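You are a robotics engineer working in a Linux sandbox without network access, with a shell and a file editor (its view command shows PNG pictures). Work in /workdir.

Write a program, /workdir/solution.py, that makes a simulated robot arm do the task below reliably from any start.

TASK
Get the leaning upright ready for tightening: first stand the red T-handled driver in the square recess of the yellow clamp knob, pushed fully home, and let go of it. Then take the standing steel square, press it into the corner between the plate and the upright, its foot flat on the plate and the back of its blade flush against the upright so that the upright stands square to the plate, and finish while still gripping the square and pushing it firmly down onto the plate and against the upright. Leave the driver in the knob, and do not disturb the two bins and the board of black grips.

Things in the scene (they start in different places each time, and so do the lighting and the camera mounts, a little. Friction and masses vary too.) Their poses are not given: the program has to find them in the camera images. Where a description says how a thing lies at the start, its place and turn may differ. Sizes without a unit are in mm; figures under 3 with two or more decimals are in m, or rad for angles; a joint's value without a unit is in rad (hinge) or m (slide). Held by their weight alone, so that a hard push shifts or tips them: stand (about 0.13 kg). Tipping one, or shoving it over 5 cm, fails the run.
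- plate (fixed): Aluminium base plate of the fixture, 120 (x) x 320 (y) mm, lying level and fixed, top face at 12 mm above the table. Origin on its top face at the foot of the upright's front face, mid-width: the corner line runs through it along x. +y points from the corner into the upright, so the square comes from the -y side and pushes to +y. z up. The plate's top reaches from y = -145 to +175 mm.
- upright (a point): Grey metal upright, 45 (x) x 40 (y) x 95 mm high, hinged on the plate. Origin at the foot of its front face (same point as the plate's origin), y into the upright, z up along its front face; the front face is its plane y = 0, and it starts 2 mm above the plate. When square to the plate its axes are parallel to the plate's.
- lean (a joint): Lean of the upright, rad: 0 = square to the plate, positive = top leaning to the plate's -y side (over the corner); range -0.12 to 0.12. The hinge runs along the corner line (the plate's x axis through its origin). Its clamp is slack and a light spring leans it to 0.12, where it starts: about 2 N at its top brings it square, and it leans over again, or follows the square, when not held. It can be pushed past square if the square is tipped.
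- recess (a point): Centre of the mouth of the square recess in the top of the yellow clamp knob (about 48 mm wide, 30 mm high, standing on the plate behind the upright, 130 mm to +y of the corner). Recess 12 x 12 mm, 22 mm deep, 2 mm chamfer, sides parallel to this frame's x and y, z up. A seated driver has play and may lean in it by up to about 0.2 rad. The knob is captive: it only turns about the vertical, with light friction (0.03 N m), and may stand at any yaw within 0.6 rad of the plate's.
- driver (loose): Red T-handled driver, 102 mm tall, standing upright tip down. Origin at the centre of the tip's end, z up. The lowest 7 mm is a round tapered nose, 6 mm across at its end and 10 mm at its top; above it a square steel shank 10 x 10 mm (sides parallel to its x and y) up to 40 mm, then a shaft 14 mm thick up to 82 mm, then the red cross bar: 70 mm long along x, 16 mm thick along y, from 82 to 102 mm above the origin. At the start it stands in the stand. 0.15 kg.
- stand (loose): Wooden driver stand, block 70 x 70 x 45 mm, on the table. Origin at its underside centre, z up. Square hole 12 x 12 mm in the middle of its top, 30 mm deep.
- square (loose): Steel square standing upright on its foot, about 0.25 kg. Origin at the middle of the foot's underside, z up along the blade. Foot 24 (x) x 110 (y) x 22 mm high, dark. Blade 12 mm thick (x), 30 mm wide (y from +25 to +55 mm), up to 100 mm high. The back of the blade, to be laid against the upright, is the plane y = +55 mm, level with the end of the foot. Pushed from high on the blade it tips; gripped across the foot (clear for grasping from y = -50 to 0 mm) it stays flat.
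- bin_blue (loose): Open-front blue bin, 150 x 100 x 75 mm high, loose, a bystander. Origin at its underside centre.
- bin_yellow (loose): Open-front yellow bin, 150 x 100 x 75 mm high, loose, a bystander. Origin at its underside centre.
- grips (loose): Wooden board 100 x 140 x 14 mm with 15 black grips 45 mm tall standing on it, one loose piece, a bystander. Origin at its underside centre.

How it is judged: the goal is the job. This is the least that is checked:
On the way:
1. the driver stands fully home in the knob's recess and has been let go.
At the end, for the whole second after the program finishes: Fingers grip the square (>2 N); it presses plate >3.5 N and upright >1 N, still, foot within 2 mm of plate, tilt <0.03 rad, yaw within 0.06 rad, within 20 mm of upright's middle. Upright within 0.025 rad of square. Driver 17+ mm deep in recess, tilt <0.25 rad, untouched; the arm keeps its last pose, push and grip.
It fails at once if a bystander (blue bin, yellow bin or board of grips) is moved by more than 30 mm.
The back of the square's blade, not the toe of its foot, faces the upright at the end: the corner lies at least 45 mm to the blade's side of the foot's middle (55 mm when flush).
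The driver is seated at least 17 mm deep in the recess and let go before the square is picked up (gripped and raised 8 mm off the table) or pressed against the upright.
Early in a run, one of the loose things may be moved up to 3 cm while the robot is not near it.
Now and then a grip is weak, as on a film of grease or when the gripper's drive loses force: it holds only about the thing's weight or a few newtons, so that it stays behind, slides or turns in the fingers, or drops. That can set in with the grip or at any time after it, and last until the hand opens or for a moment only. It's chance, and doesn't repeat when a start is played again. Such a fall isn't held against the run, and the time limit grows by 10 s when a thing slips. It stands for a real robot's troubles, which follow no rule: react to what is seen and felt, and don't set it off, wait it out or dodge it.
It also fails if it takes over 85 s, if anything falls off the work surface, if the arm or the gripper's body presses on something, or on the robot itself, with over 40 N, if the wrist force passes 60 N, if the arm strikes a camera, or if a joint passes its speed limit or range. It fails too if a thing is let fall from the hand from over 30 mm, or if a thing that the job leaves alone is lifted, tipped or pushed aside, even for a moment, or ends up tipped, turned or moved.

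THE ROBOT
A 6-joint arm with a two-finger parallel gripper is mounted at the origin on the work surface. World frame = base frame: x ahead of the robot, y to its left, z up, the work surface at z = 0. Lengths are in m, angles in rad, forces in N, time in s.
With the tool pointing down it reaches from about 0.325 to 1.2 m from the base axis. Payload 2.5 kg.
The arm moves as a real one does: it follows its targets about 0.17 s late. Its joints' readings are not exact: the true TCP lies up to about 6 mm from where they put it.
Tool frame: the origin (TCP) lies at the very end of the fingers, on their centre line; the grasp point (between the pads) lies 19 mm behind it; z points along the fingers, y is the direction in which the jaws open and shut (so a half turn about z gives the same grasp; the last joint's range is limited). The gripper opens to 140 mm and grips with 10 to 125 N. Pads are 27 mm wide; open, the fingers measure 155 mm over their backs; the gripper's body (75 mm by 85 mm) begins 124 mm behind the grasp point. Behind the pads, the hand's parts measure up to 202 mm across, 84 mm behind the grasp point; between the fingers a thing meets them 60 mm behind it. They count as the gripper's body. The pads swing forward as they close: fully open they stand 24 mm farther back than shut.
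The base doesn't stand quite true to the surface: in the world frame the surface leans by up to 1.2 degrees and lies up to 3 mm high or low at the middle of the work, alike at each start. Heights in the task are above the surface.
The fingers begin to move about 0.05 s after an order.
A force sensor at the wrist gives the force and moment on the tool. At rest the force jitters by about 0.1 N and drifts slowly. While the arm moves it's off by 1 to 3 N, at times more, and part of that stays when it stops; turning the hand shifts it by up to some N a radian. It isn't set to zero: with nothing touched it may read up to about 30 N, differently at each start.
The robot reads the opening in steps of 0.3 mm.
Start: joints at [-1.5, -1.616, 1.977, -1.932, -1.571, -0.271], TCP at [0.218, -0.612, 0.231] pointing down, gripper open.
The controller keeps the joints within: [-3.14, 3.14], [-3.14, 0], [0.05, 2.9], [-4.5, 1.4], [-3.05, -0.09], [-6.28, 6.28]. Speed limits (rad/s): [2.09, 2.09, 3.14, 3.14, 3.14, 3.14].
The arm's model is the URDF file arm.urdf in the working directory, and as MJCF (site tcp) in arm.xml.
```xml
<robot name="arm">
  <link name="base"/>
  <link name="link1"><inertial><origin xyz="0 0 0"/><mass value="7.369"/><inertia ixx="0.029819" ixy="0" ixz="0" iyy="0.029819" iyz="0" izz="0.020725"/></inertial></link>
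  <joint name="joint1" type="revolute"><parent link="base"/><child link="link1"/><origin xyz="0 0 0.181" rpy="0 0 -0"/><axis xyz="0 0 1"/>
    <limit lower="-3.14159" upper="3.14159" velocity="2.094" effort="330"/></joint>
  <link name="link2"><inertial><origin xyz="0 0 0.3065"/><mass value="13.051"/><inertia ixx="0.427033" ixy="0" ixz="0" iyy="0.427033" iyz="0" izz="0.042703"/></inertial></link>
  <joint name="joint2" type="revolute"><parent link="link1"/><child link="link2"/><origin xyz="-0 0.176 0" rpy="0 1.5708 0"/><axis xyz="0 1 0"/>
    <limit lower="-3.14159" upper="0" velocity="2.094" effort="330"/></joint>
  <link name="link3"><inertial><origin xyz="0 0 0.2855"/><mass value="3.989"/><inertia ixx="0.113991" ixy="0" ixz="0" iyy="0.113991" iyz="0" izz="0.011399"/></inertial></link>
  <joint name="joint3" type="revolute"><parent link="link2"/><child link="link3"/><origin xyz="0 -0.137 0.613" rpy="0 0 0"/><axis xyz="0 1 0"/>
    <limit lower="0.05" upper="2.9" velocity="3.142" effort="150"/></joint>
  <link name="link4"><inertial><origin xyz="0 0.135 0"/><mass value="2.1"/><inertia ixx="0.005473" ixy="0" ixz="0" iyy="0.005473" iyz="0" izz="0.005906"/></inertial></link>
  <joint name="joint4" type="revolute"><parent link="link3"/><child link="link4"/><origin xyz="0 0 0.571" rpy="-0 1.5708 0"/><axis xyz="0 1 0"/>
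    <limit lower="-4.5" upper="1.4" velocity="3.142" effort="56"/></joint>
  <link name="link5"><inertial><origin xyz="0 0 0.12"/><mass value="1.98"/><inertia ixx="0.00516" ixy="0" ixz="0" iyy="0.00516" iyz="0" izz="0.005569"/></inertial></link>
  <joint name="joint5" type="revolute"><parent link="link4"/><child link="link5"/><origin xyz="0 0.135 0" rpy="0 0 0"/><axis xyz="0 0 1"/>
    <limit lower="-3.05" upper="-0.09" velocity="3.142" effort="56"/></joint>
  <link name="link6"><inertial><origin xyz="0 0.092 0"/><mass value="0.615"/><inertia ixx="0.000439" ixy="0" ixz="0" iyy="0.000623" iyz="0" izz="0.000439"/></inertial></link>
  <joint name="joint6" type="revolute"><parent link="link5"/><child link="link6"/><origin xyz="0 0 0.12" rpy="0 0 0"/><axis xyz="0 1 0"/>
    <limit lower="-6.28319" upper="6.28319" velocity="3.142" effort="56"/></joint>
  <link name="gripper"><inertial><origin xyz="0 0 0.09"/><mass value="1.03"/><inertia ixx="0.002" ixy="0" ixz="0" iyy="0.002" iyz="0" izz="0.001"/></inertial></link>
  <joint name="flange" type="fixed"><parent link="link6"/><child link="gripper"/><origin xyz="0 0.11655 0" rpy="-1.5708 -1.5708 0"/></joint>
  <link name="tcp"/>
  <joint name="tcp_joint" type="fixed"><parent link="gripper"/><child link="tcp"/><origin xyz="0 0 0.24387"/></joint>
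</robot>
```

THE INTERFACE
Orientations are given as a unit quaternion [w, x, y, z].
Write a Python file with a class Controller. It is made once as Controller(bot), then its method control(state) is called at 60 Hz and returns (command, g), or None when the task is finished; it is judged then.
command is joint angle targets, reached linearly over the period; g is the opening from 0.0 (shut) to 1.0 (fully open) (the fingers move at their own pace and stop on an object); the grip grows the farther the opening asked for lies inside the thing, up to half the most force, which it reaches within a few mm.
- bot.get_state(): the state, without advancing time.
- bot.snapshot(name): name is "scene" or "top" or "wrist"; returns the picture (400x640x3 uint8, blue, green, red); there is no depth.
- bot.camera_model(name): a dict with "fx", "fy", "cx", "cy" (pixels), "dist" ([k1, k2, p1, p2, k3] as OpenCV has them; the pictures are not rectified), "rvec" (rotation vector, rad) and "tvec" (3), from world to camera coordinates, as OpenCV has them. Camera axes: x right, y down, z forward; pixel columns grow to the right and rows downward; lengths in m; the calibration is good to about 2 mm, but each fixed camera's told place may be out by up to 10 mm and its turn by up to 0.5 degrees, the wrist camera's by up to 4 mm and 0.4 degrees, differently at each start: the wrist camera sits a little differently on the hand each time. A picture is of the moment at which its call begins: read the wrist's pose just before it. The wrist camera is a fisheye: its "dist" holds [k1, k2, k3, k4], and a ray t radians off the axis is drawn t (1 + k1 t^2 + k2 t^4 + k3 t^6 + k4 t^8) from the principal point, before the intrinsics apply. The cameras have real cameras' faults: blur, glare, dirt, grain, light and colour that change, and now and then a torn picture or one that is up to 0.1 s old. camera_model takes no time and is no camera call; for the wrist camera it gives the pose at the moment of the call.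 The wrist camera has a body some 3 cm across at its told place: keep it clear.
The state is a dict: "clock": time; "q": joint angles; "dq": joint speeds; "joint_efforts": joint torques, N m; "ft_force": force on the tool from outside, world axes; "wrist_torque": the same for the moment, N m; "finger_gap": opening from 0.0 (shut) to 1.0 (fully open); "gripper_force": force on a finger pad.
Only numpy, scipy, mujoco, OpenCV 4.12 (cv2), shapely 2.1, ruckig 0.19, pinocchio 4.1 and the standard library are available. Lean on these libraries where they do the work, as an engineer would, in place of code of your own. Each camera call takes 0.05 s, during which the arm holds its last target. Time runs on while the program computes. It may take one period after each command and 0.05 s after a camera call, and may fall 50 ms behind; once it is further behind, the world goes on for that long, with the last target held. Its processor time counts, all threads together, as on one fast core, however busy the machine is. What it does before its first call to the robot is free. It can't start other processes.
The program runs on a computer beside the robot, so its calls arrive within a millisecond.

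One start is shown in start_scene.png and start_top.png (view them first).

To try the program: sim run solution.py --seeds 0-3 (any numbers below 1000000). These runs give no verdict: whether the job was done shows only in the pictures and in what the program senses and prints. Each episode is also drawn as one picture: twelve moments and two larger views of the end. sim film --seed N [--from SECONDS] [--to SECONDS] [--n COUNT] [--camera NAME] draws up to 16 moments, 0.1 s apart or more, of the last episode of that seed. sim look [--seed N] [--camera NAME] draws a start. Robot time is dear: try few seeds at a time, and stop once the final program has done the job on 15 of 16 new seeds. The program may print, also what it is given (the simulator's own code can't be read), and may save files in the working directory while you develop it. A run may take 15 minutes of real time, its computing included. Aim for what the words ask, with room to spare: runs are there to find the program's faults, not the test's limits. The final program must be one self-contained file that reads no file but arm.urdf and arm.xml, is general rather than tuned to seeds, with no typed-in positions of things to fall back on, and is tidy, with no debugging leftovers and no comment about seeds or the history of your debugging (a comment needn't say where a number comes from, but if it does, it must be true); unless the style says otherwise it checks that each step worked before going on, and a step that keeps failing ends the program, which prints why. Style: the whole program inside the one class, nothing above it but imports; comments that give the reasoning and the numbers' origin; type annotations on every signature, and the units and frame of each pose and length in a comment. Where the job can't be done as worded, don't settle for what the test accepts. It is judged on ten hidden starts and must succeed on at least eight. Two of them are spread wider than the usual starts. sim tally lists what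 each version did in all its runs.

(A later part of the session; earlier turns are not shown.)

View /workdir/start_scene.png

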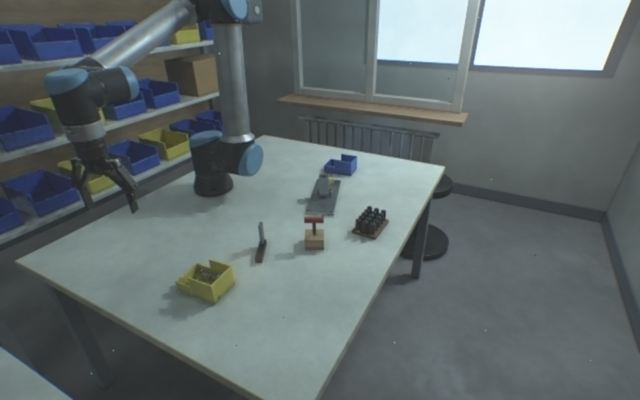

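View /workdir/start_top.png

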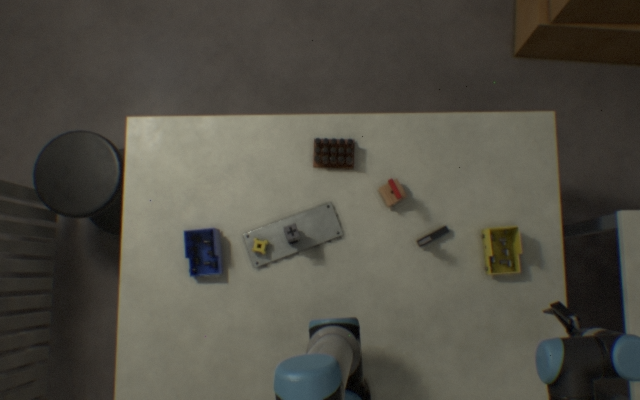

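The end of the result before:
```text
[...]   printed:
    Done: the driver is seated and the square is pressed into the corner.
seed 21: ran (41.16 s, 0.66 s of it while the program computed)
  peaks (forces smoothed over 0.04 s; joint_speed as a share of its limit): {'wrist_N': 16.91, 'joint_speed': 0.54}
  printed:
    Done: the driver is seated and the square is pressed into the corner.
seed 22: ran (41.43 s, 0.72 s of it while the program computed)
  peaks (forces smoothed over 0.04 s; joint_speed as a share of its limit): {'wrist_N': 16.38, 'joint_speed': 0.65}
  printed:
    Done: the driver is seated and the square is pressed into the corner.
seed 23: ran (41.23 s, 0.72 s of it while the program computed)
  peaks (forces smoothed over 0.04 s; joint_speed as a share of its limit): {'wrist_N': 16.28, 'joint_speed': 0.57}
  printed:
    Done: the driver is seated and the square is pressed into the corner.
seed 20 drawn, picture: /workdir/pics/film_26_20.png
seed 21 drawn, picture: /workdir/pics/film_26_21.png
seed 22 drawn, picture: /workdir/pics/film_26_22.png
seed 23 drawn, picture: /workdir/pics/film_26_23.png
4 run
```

```bash
cd /workdir && sim run solution.py --seeds 24-29 | grep -v '^  printed'
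```

```text
seed 24: ran (41.28 s, 0.69 s of it while the program computed)
  peaks (forces smoothed over 0.04 s; joint_speed as a share of its limit): {'wrist_N': 15.63, 'joint_speed': 0.53}
    Done: the driver is seated and the square is pressed into the corner.
seed 25: ran (40.53 s, 0.63 s of it while the program computed)
  peaks (forces smoothed over 0.04 s; joint_speed as a share of its limit): {'wrist_N': 16.34, 'joint_speed': 0.63}
    Done: the driver is seated and the square is pressed into the corner.
seed 26: ran (42.5 s, 0.7 s of it while the program computed)
  peaks (forces smoothed over 0.04 s; joint_speed as a share of its limit): {'wrist_N': 15.86, 'joint_speed': 0.55}
    Done: the driver is seated and the square is pressed into the corner.
seed 27: ran (40.99 s, 0.78 s of it while the program computed)
  peaks (forces smoothed over 0.04 s; joint_speed as a share of its limit): {'wrist_N': 16.63, 'joint_speed': 0.54}
    Done: the driver is seated and the square is pressed into the corner.
seed 28: ran (40.18 s, 0.71 s of it while the program computed)
  peaks (forces smoothed over 0.04 s; joint_speed as a share of its limit): {'wrist_N': 17.05, 'joint_speed': 0.54}
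    Done: the driver is seated and the square is pressed into the corner.
seed 29: ran (40.57 s, 0.65 s of it while the program computed)
  peaks (forces smoothed over 0.04 s; joint_speed as a share of its limit): {'wrist_N': 15.86, 'joint_speed': 0.71}
    Done: the driver is seated and the square is pressed into the corner.
seed 24 drawn, picture: /workdir/pics/film_32_24.png
seed 25 drawn, picture: /workdir/pics/film_32_25.png
seed 26 drawn, picture: /workdir/pics/film_32_26.png
seed 27 drawn, picture: /workdir/pics/film_32_27.png
seed 28 drawn, picture: /workdir/pics/film_32_28.png
seed 29 drawn, picture: /workdir/pics/film_32_29.png
6 run
```

```bash
cd /workdir && sim run solution.py --seeds 30-35 | grep -v '^  printed'; sim tally | tail -8
```

```text
seed 30: ran (50.96 s, 0.68 s of it while the program computed)
  peaks (forces smoothed over 0.04 s; joint_speed as a share of its limit): {'wrist_N': 15.97, 'joint_speed': 0.55}
    Done: the driver is seated and the square is pressed into the corner.
seed 31: ran (50.23 s, 0.89 s of it while the program computed)
  peaks (forces smoothed over 0.04 s; joint_speed as a share of its limit): {'wrist_N': 15.56, 'joint_speed': 0.52}
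    seating the driver: the grip did not hold
    Done: the driver is seated and the square is pressed into the corner.
seed 32: ran (41.32 s, 0.73 s of it while the program computed)
  peaks (forces smoothed over 0.04 s; joint_speed as a share of its limit): {'wrist_N': 17.43, 'joint_speed': 0.63}
    Done: the driver is seated and the square is pressed into the corner.
seed 33: ran (48.52 s, 0.77 s of it while the program computed)
  peaks (forces smoothed over 0.04 s; joint_speed as a share of its limit): {'wrist_N': 15.92, 'joint_speed': 0.57}
    seating the driver: the grip did not hold
    Done: the driver is seated and the square is pressed into the corner.
seed 34: ran (41.13 s, 0.69 s of it while the program computed)
  peaks (forces smoothed over 0.04 s; joint_speed as a share of its limit): {'wrist_N': 16.26, 'joint_speed': 0.65}
    Done: the driver is seated and the square is pressed into the corner.
seed 35: ran (53.32 s, 0.82 s of it while the program computed)
  peaks (forces smoothed over 0.04 s; joint_speed as a share of its limit): {'wrist_N': 15.96, 'joint_speed': 0.58}
    pressing the square home: the grip has weakened
    Done: the driver is seated and the square is pressed into the corner.
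seed 30 drawn, picture: /workdir/pics/film_38_30.png
seed 31 drawn, picture: /workdir/pics/film_38_31.png
seed 32 drawn, picture: /workdir/pics/film_38_32.png
seed 33 drawn, picture: /workdir/pics/film_38_33.png
seed 34 drawn, picture: /workdir/pics/film_38_34.png
seed 35 drawn, picture: /workdir/pics/film_38_35.png
6 run
version 7, dev/run.py: 1 runs, on seeds 10; peak wrist force 17 N, highest fall 0 mm, largest shift of a thing to be left alone 0 mm
version 8, dev/run.py: 1 runs, on seeds 12; peak wrist force 16 N, highest fall 6 mm, largest shift of a thing to be left alone 0 mm
version 9, dev/run.py: 1 runs, on seeds 13; peak wrist force 19 N, highest fall 84 mm, largest shift of a thing to be left alone 0 mm
version 10, dev/run.py: 1 runs, on seeds 14; peak wrist force 53 N, highest fall 2 mm, largest shift of a thing to be left alone 0 mm
version 11, dev/run.py: 1 runs, on seeds 15; peak wrist force 16 N, highest fall 5 mm, largest shift of a thing to be left alone 0 mm
version 12, dev/run.py: 1 runs, on seeds 16; peak wrist force 18 N, highest fall 1 mm, largest shift of a thing to be left alone 0 mm
version 13, dev/run.py: 1 runs, on seeds 16; peak wrist force 17 N, highest fall 0 mm, largest shift of a thing to be left alone 0 mm
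version 14, solution.py as it stands: 16 runs, on seeds 20-35; peak wrist force 17 N, highest fall 0 mm, largest shift of a thing to be left alone 0 mm
```

```bash
cd /workdir && python3 - <<'E'
import cv2,glob,numpy as np
o=[]
for s in range(20,36):
    im=cv2.imread(glob.glob(f'pics/film_*_{s}.png')[0])[675:]
    t=np.hstack([im[:400,200:500],cv2.resize(im[120:360,760:1000],(400,400),interpolation=cv2.INTER_CUBIC)])
    cv2.putText(t,str(s),(5,30),0,1,(0,0,255),2); o.append(cv2.resize(t,None,fx=.75,fy=.75,interpolation=cv2.INTER_AREA))
cv2.imwrite('m.png',np.vstack([np.hstack(o[i:i+4]) for i in range(0,16,4)]))
E
sim film --seed 30 --from 14 --to 44 --n 16
```

View /workdir/m.png

View /workdir/pics/film_38_30.png

```text
picture: /workdir/pics/part_3_30.png
```

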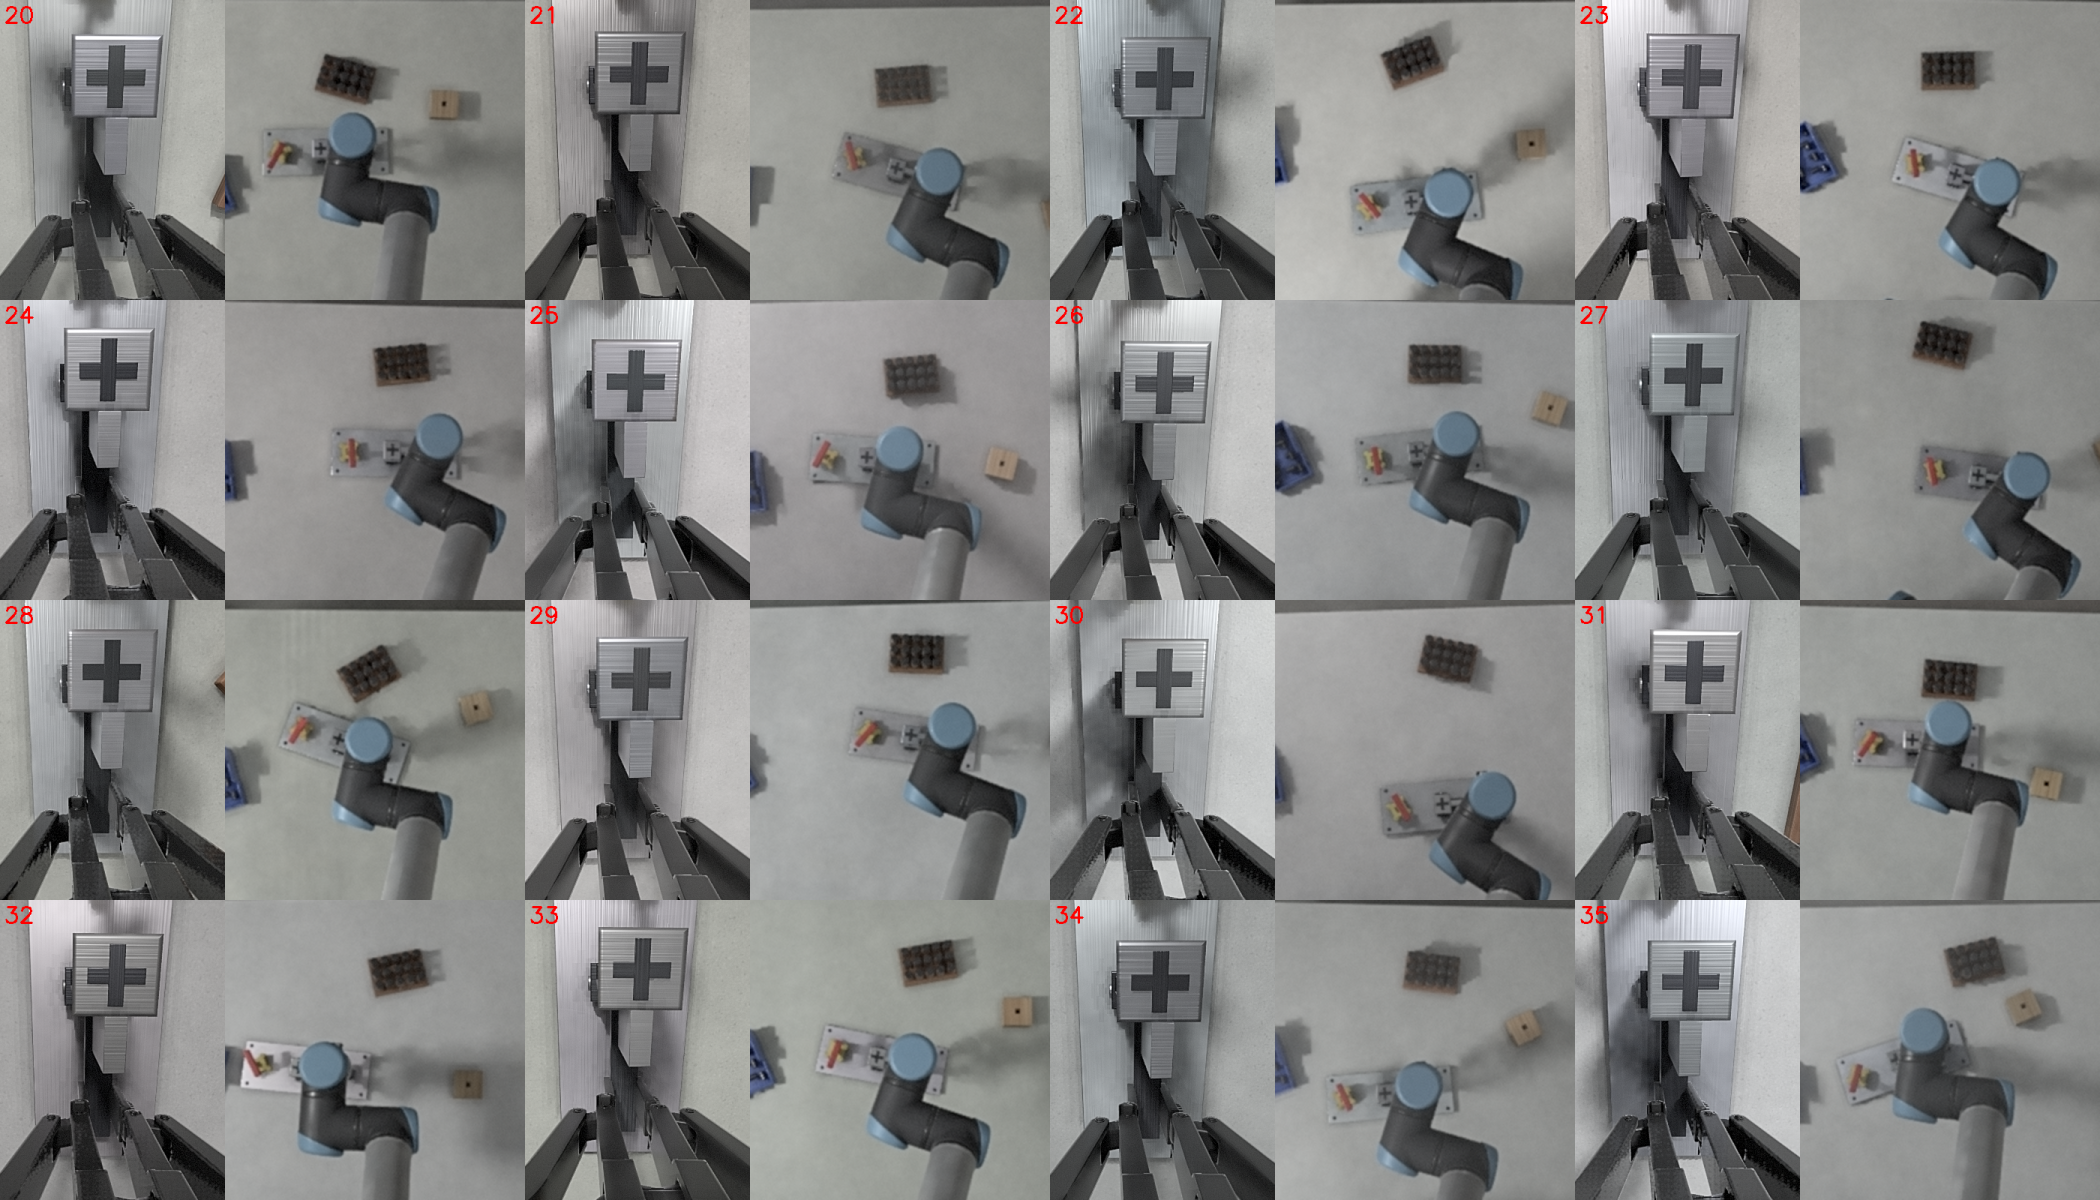

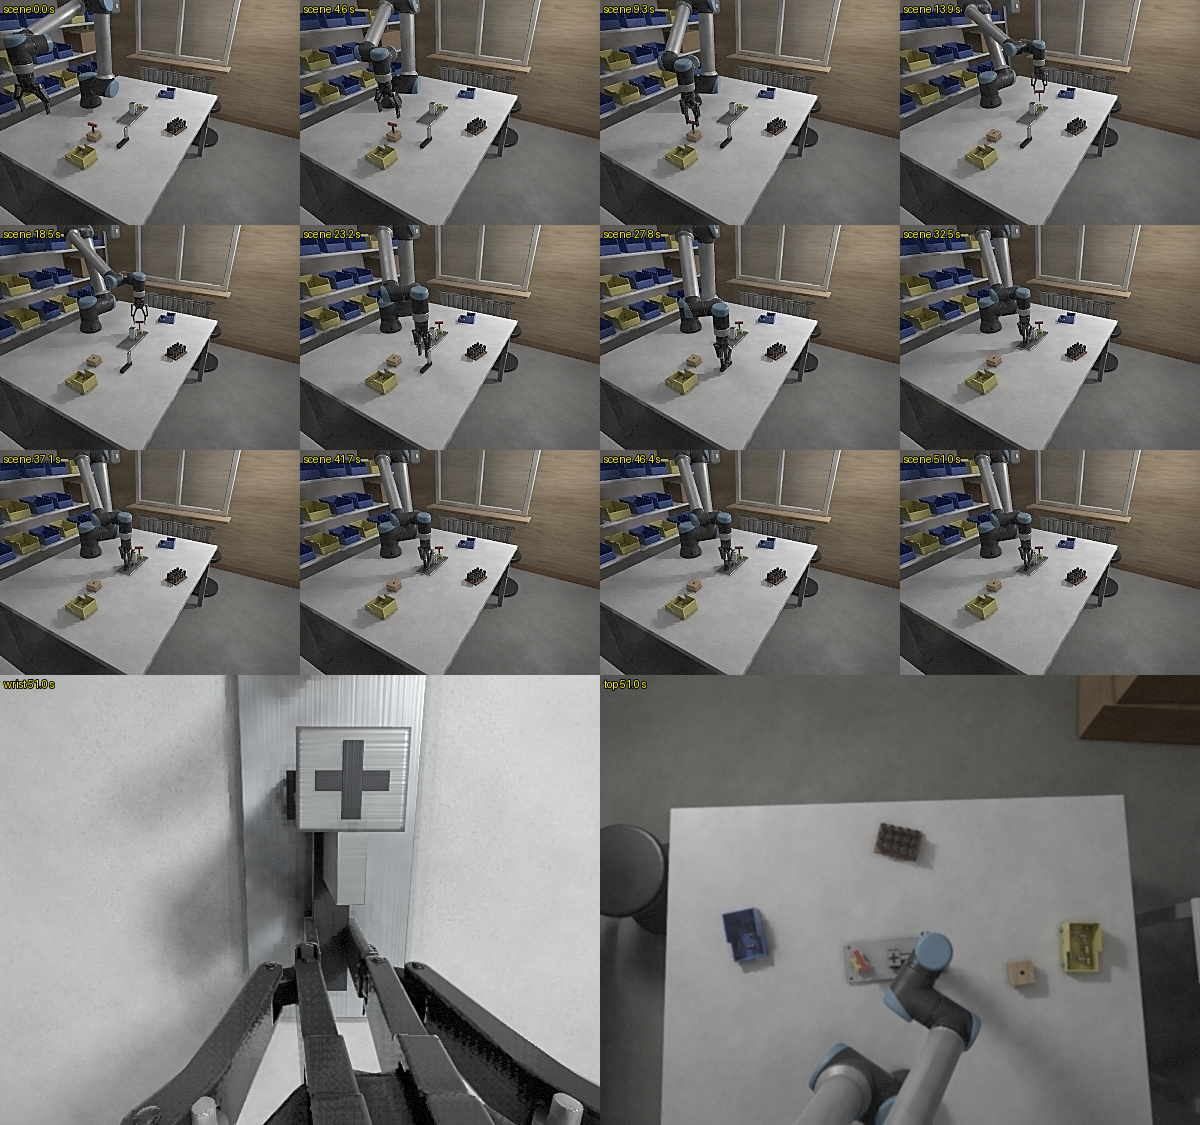

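```bash
cd /workdir && sim film --seed 30 --from 28 --to 50.5 --n 16 --camera wrist
```

```text
picture: /workdir/pics/part_4_30.png
```

View /workdir/pics/part_4_30.png

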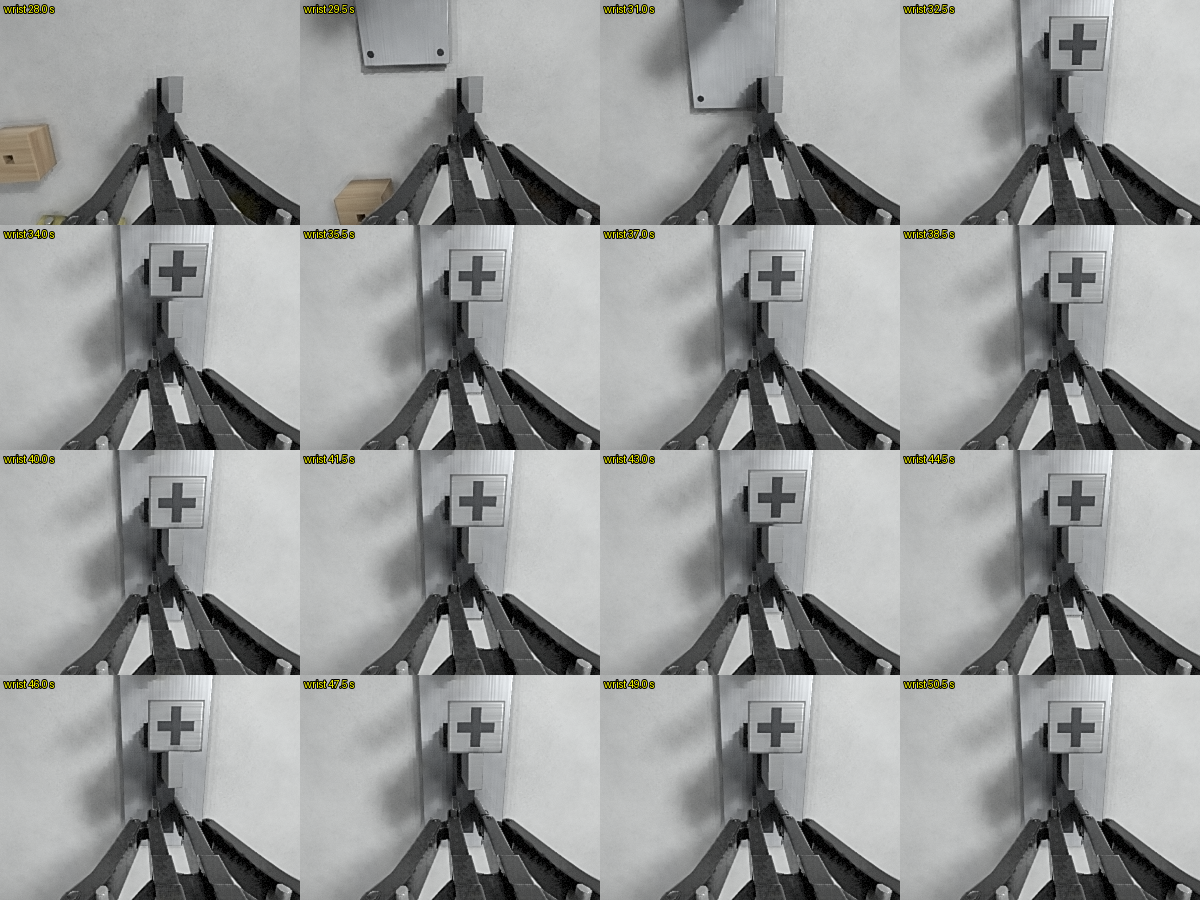

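```bash
cd /workdir && rm -f m.png m2.png m3.png && rm -rf __pycache__; md5sum solution.py; grep -n -i -E "seed|debug|pickle|open\(" solution.py | grep -v _open; grep -n "print(" solution.py; ls; sim tally | tail -1
```

```text
8a9957bd09cc78fd89522c7b10d1b4da  solution.py
109:            print(f"Stopped: {why}.")
121:        print("Done: the driver is seated and the square is pressed into the corner.")
136:                print(f"{name}: the thing is not where it was expected")
140:                print(f"{name}: {why}")
194:        plate = self._footprint(self.plate, self.plate_corners).buffer(0.01)
276:            self.stand = self._footprint(stand, self.stand_parts[0].corners)
444:        taken = shapely.union(self.bystanders, self._footprint(self.plate, self.fixture_corners))
550:        near_plate = self._footprint(self.plate, self.plate_corners).buffer(0.012)
554:            over = [near_plate.intersects(self._footprint(pose, self.square_parts[0].corners)) for pose in way]
577:        obstacles = [(self._footprint(self.plate, self.fixture_corners), 0.005), (self.stand, 0.015), (others, 0.04)]
590:            least = min(margin, *(shape.distance(self._footprint(end, body)) - 0.001 for end in (start, goal)))
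591:            return all(shape.distance(self._footprint(pose, body)) > max(least, 0)
1124:    def _footprint(self, pose: np.ndarray, corners: np.ndarray) -> shapely.Polygon:
1176:        return self.PLATE_TOP * self._footprint(self.plate, self.plate_corners).contains(shapely.Point(point[:2]))
arm.urdf
arm.xml
dev
pics
solution.py
start_scene.png
start_top.png
version 14, solution.py as it stands: 16 runs, on seeds 20-35; peak wrist force 17 N, highest fall 0 mm, largest shift of a thing to be left alone 0 mm
```

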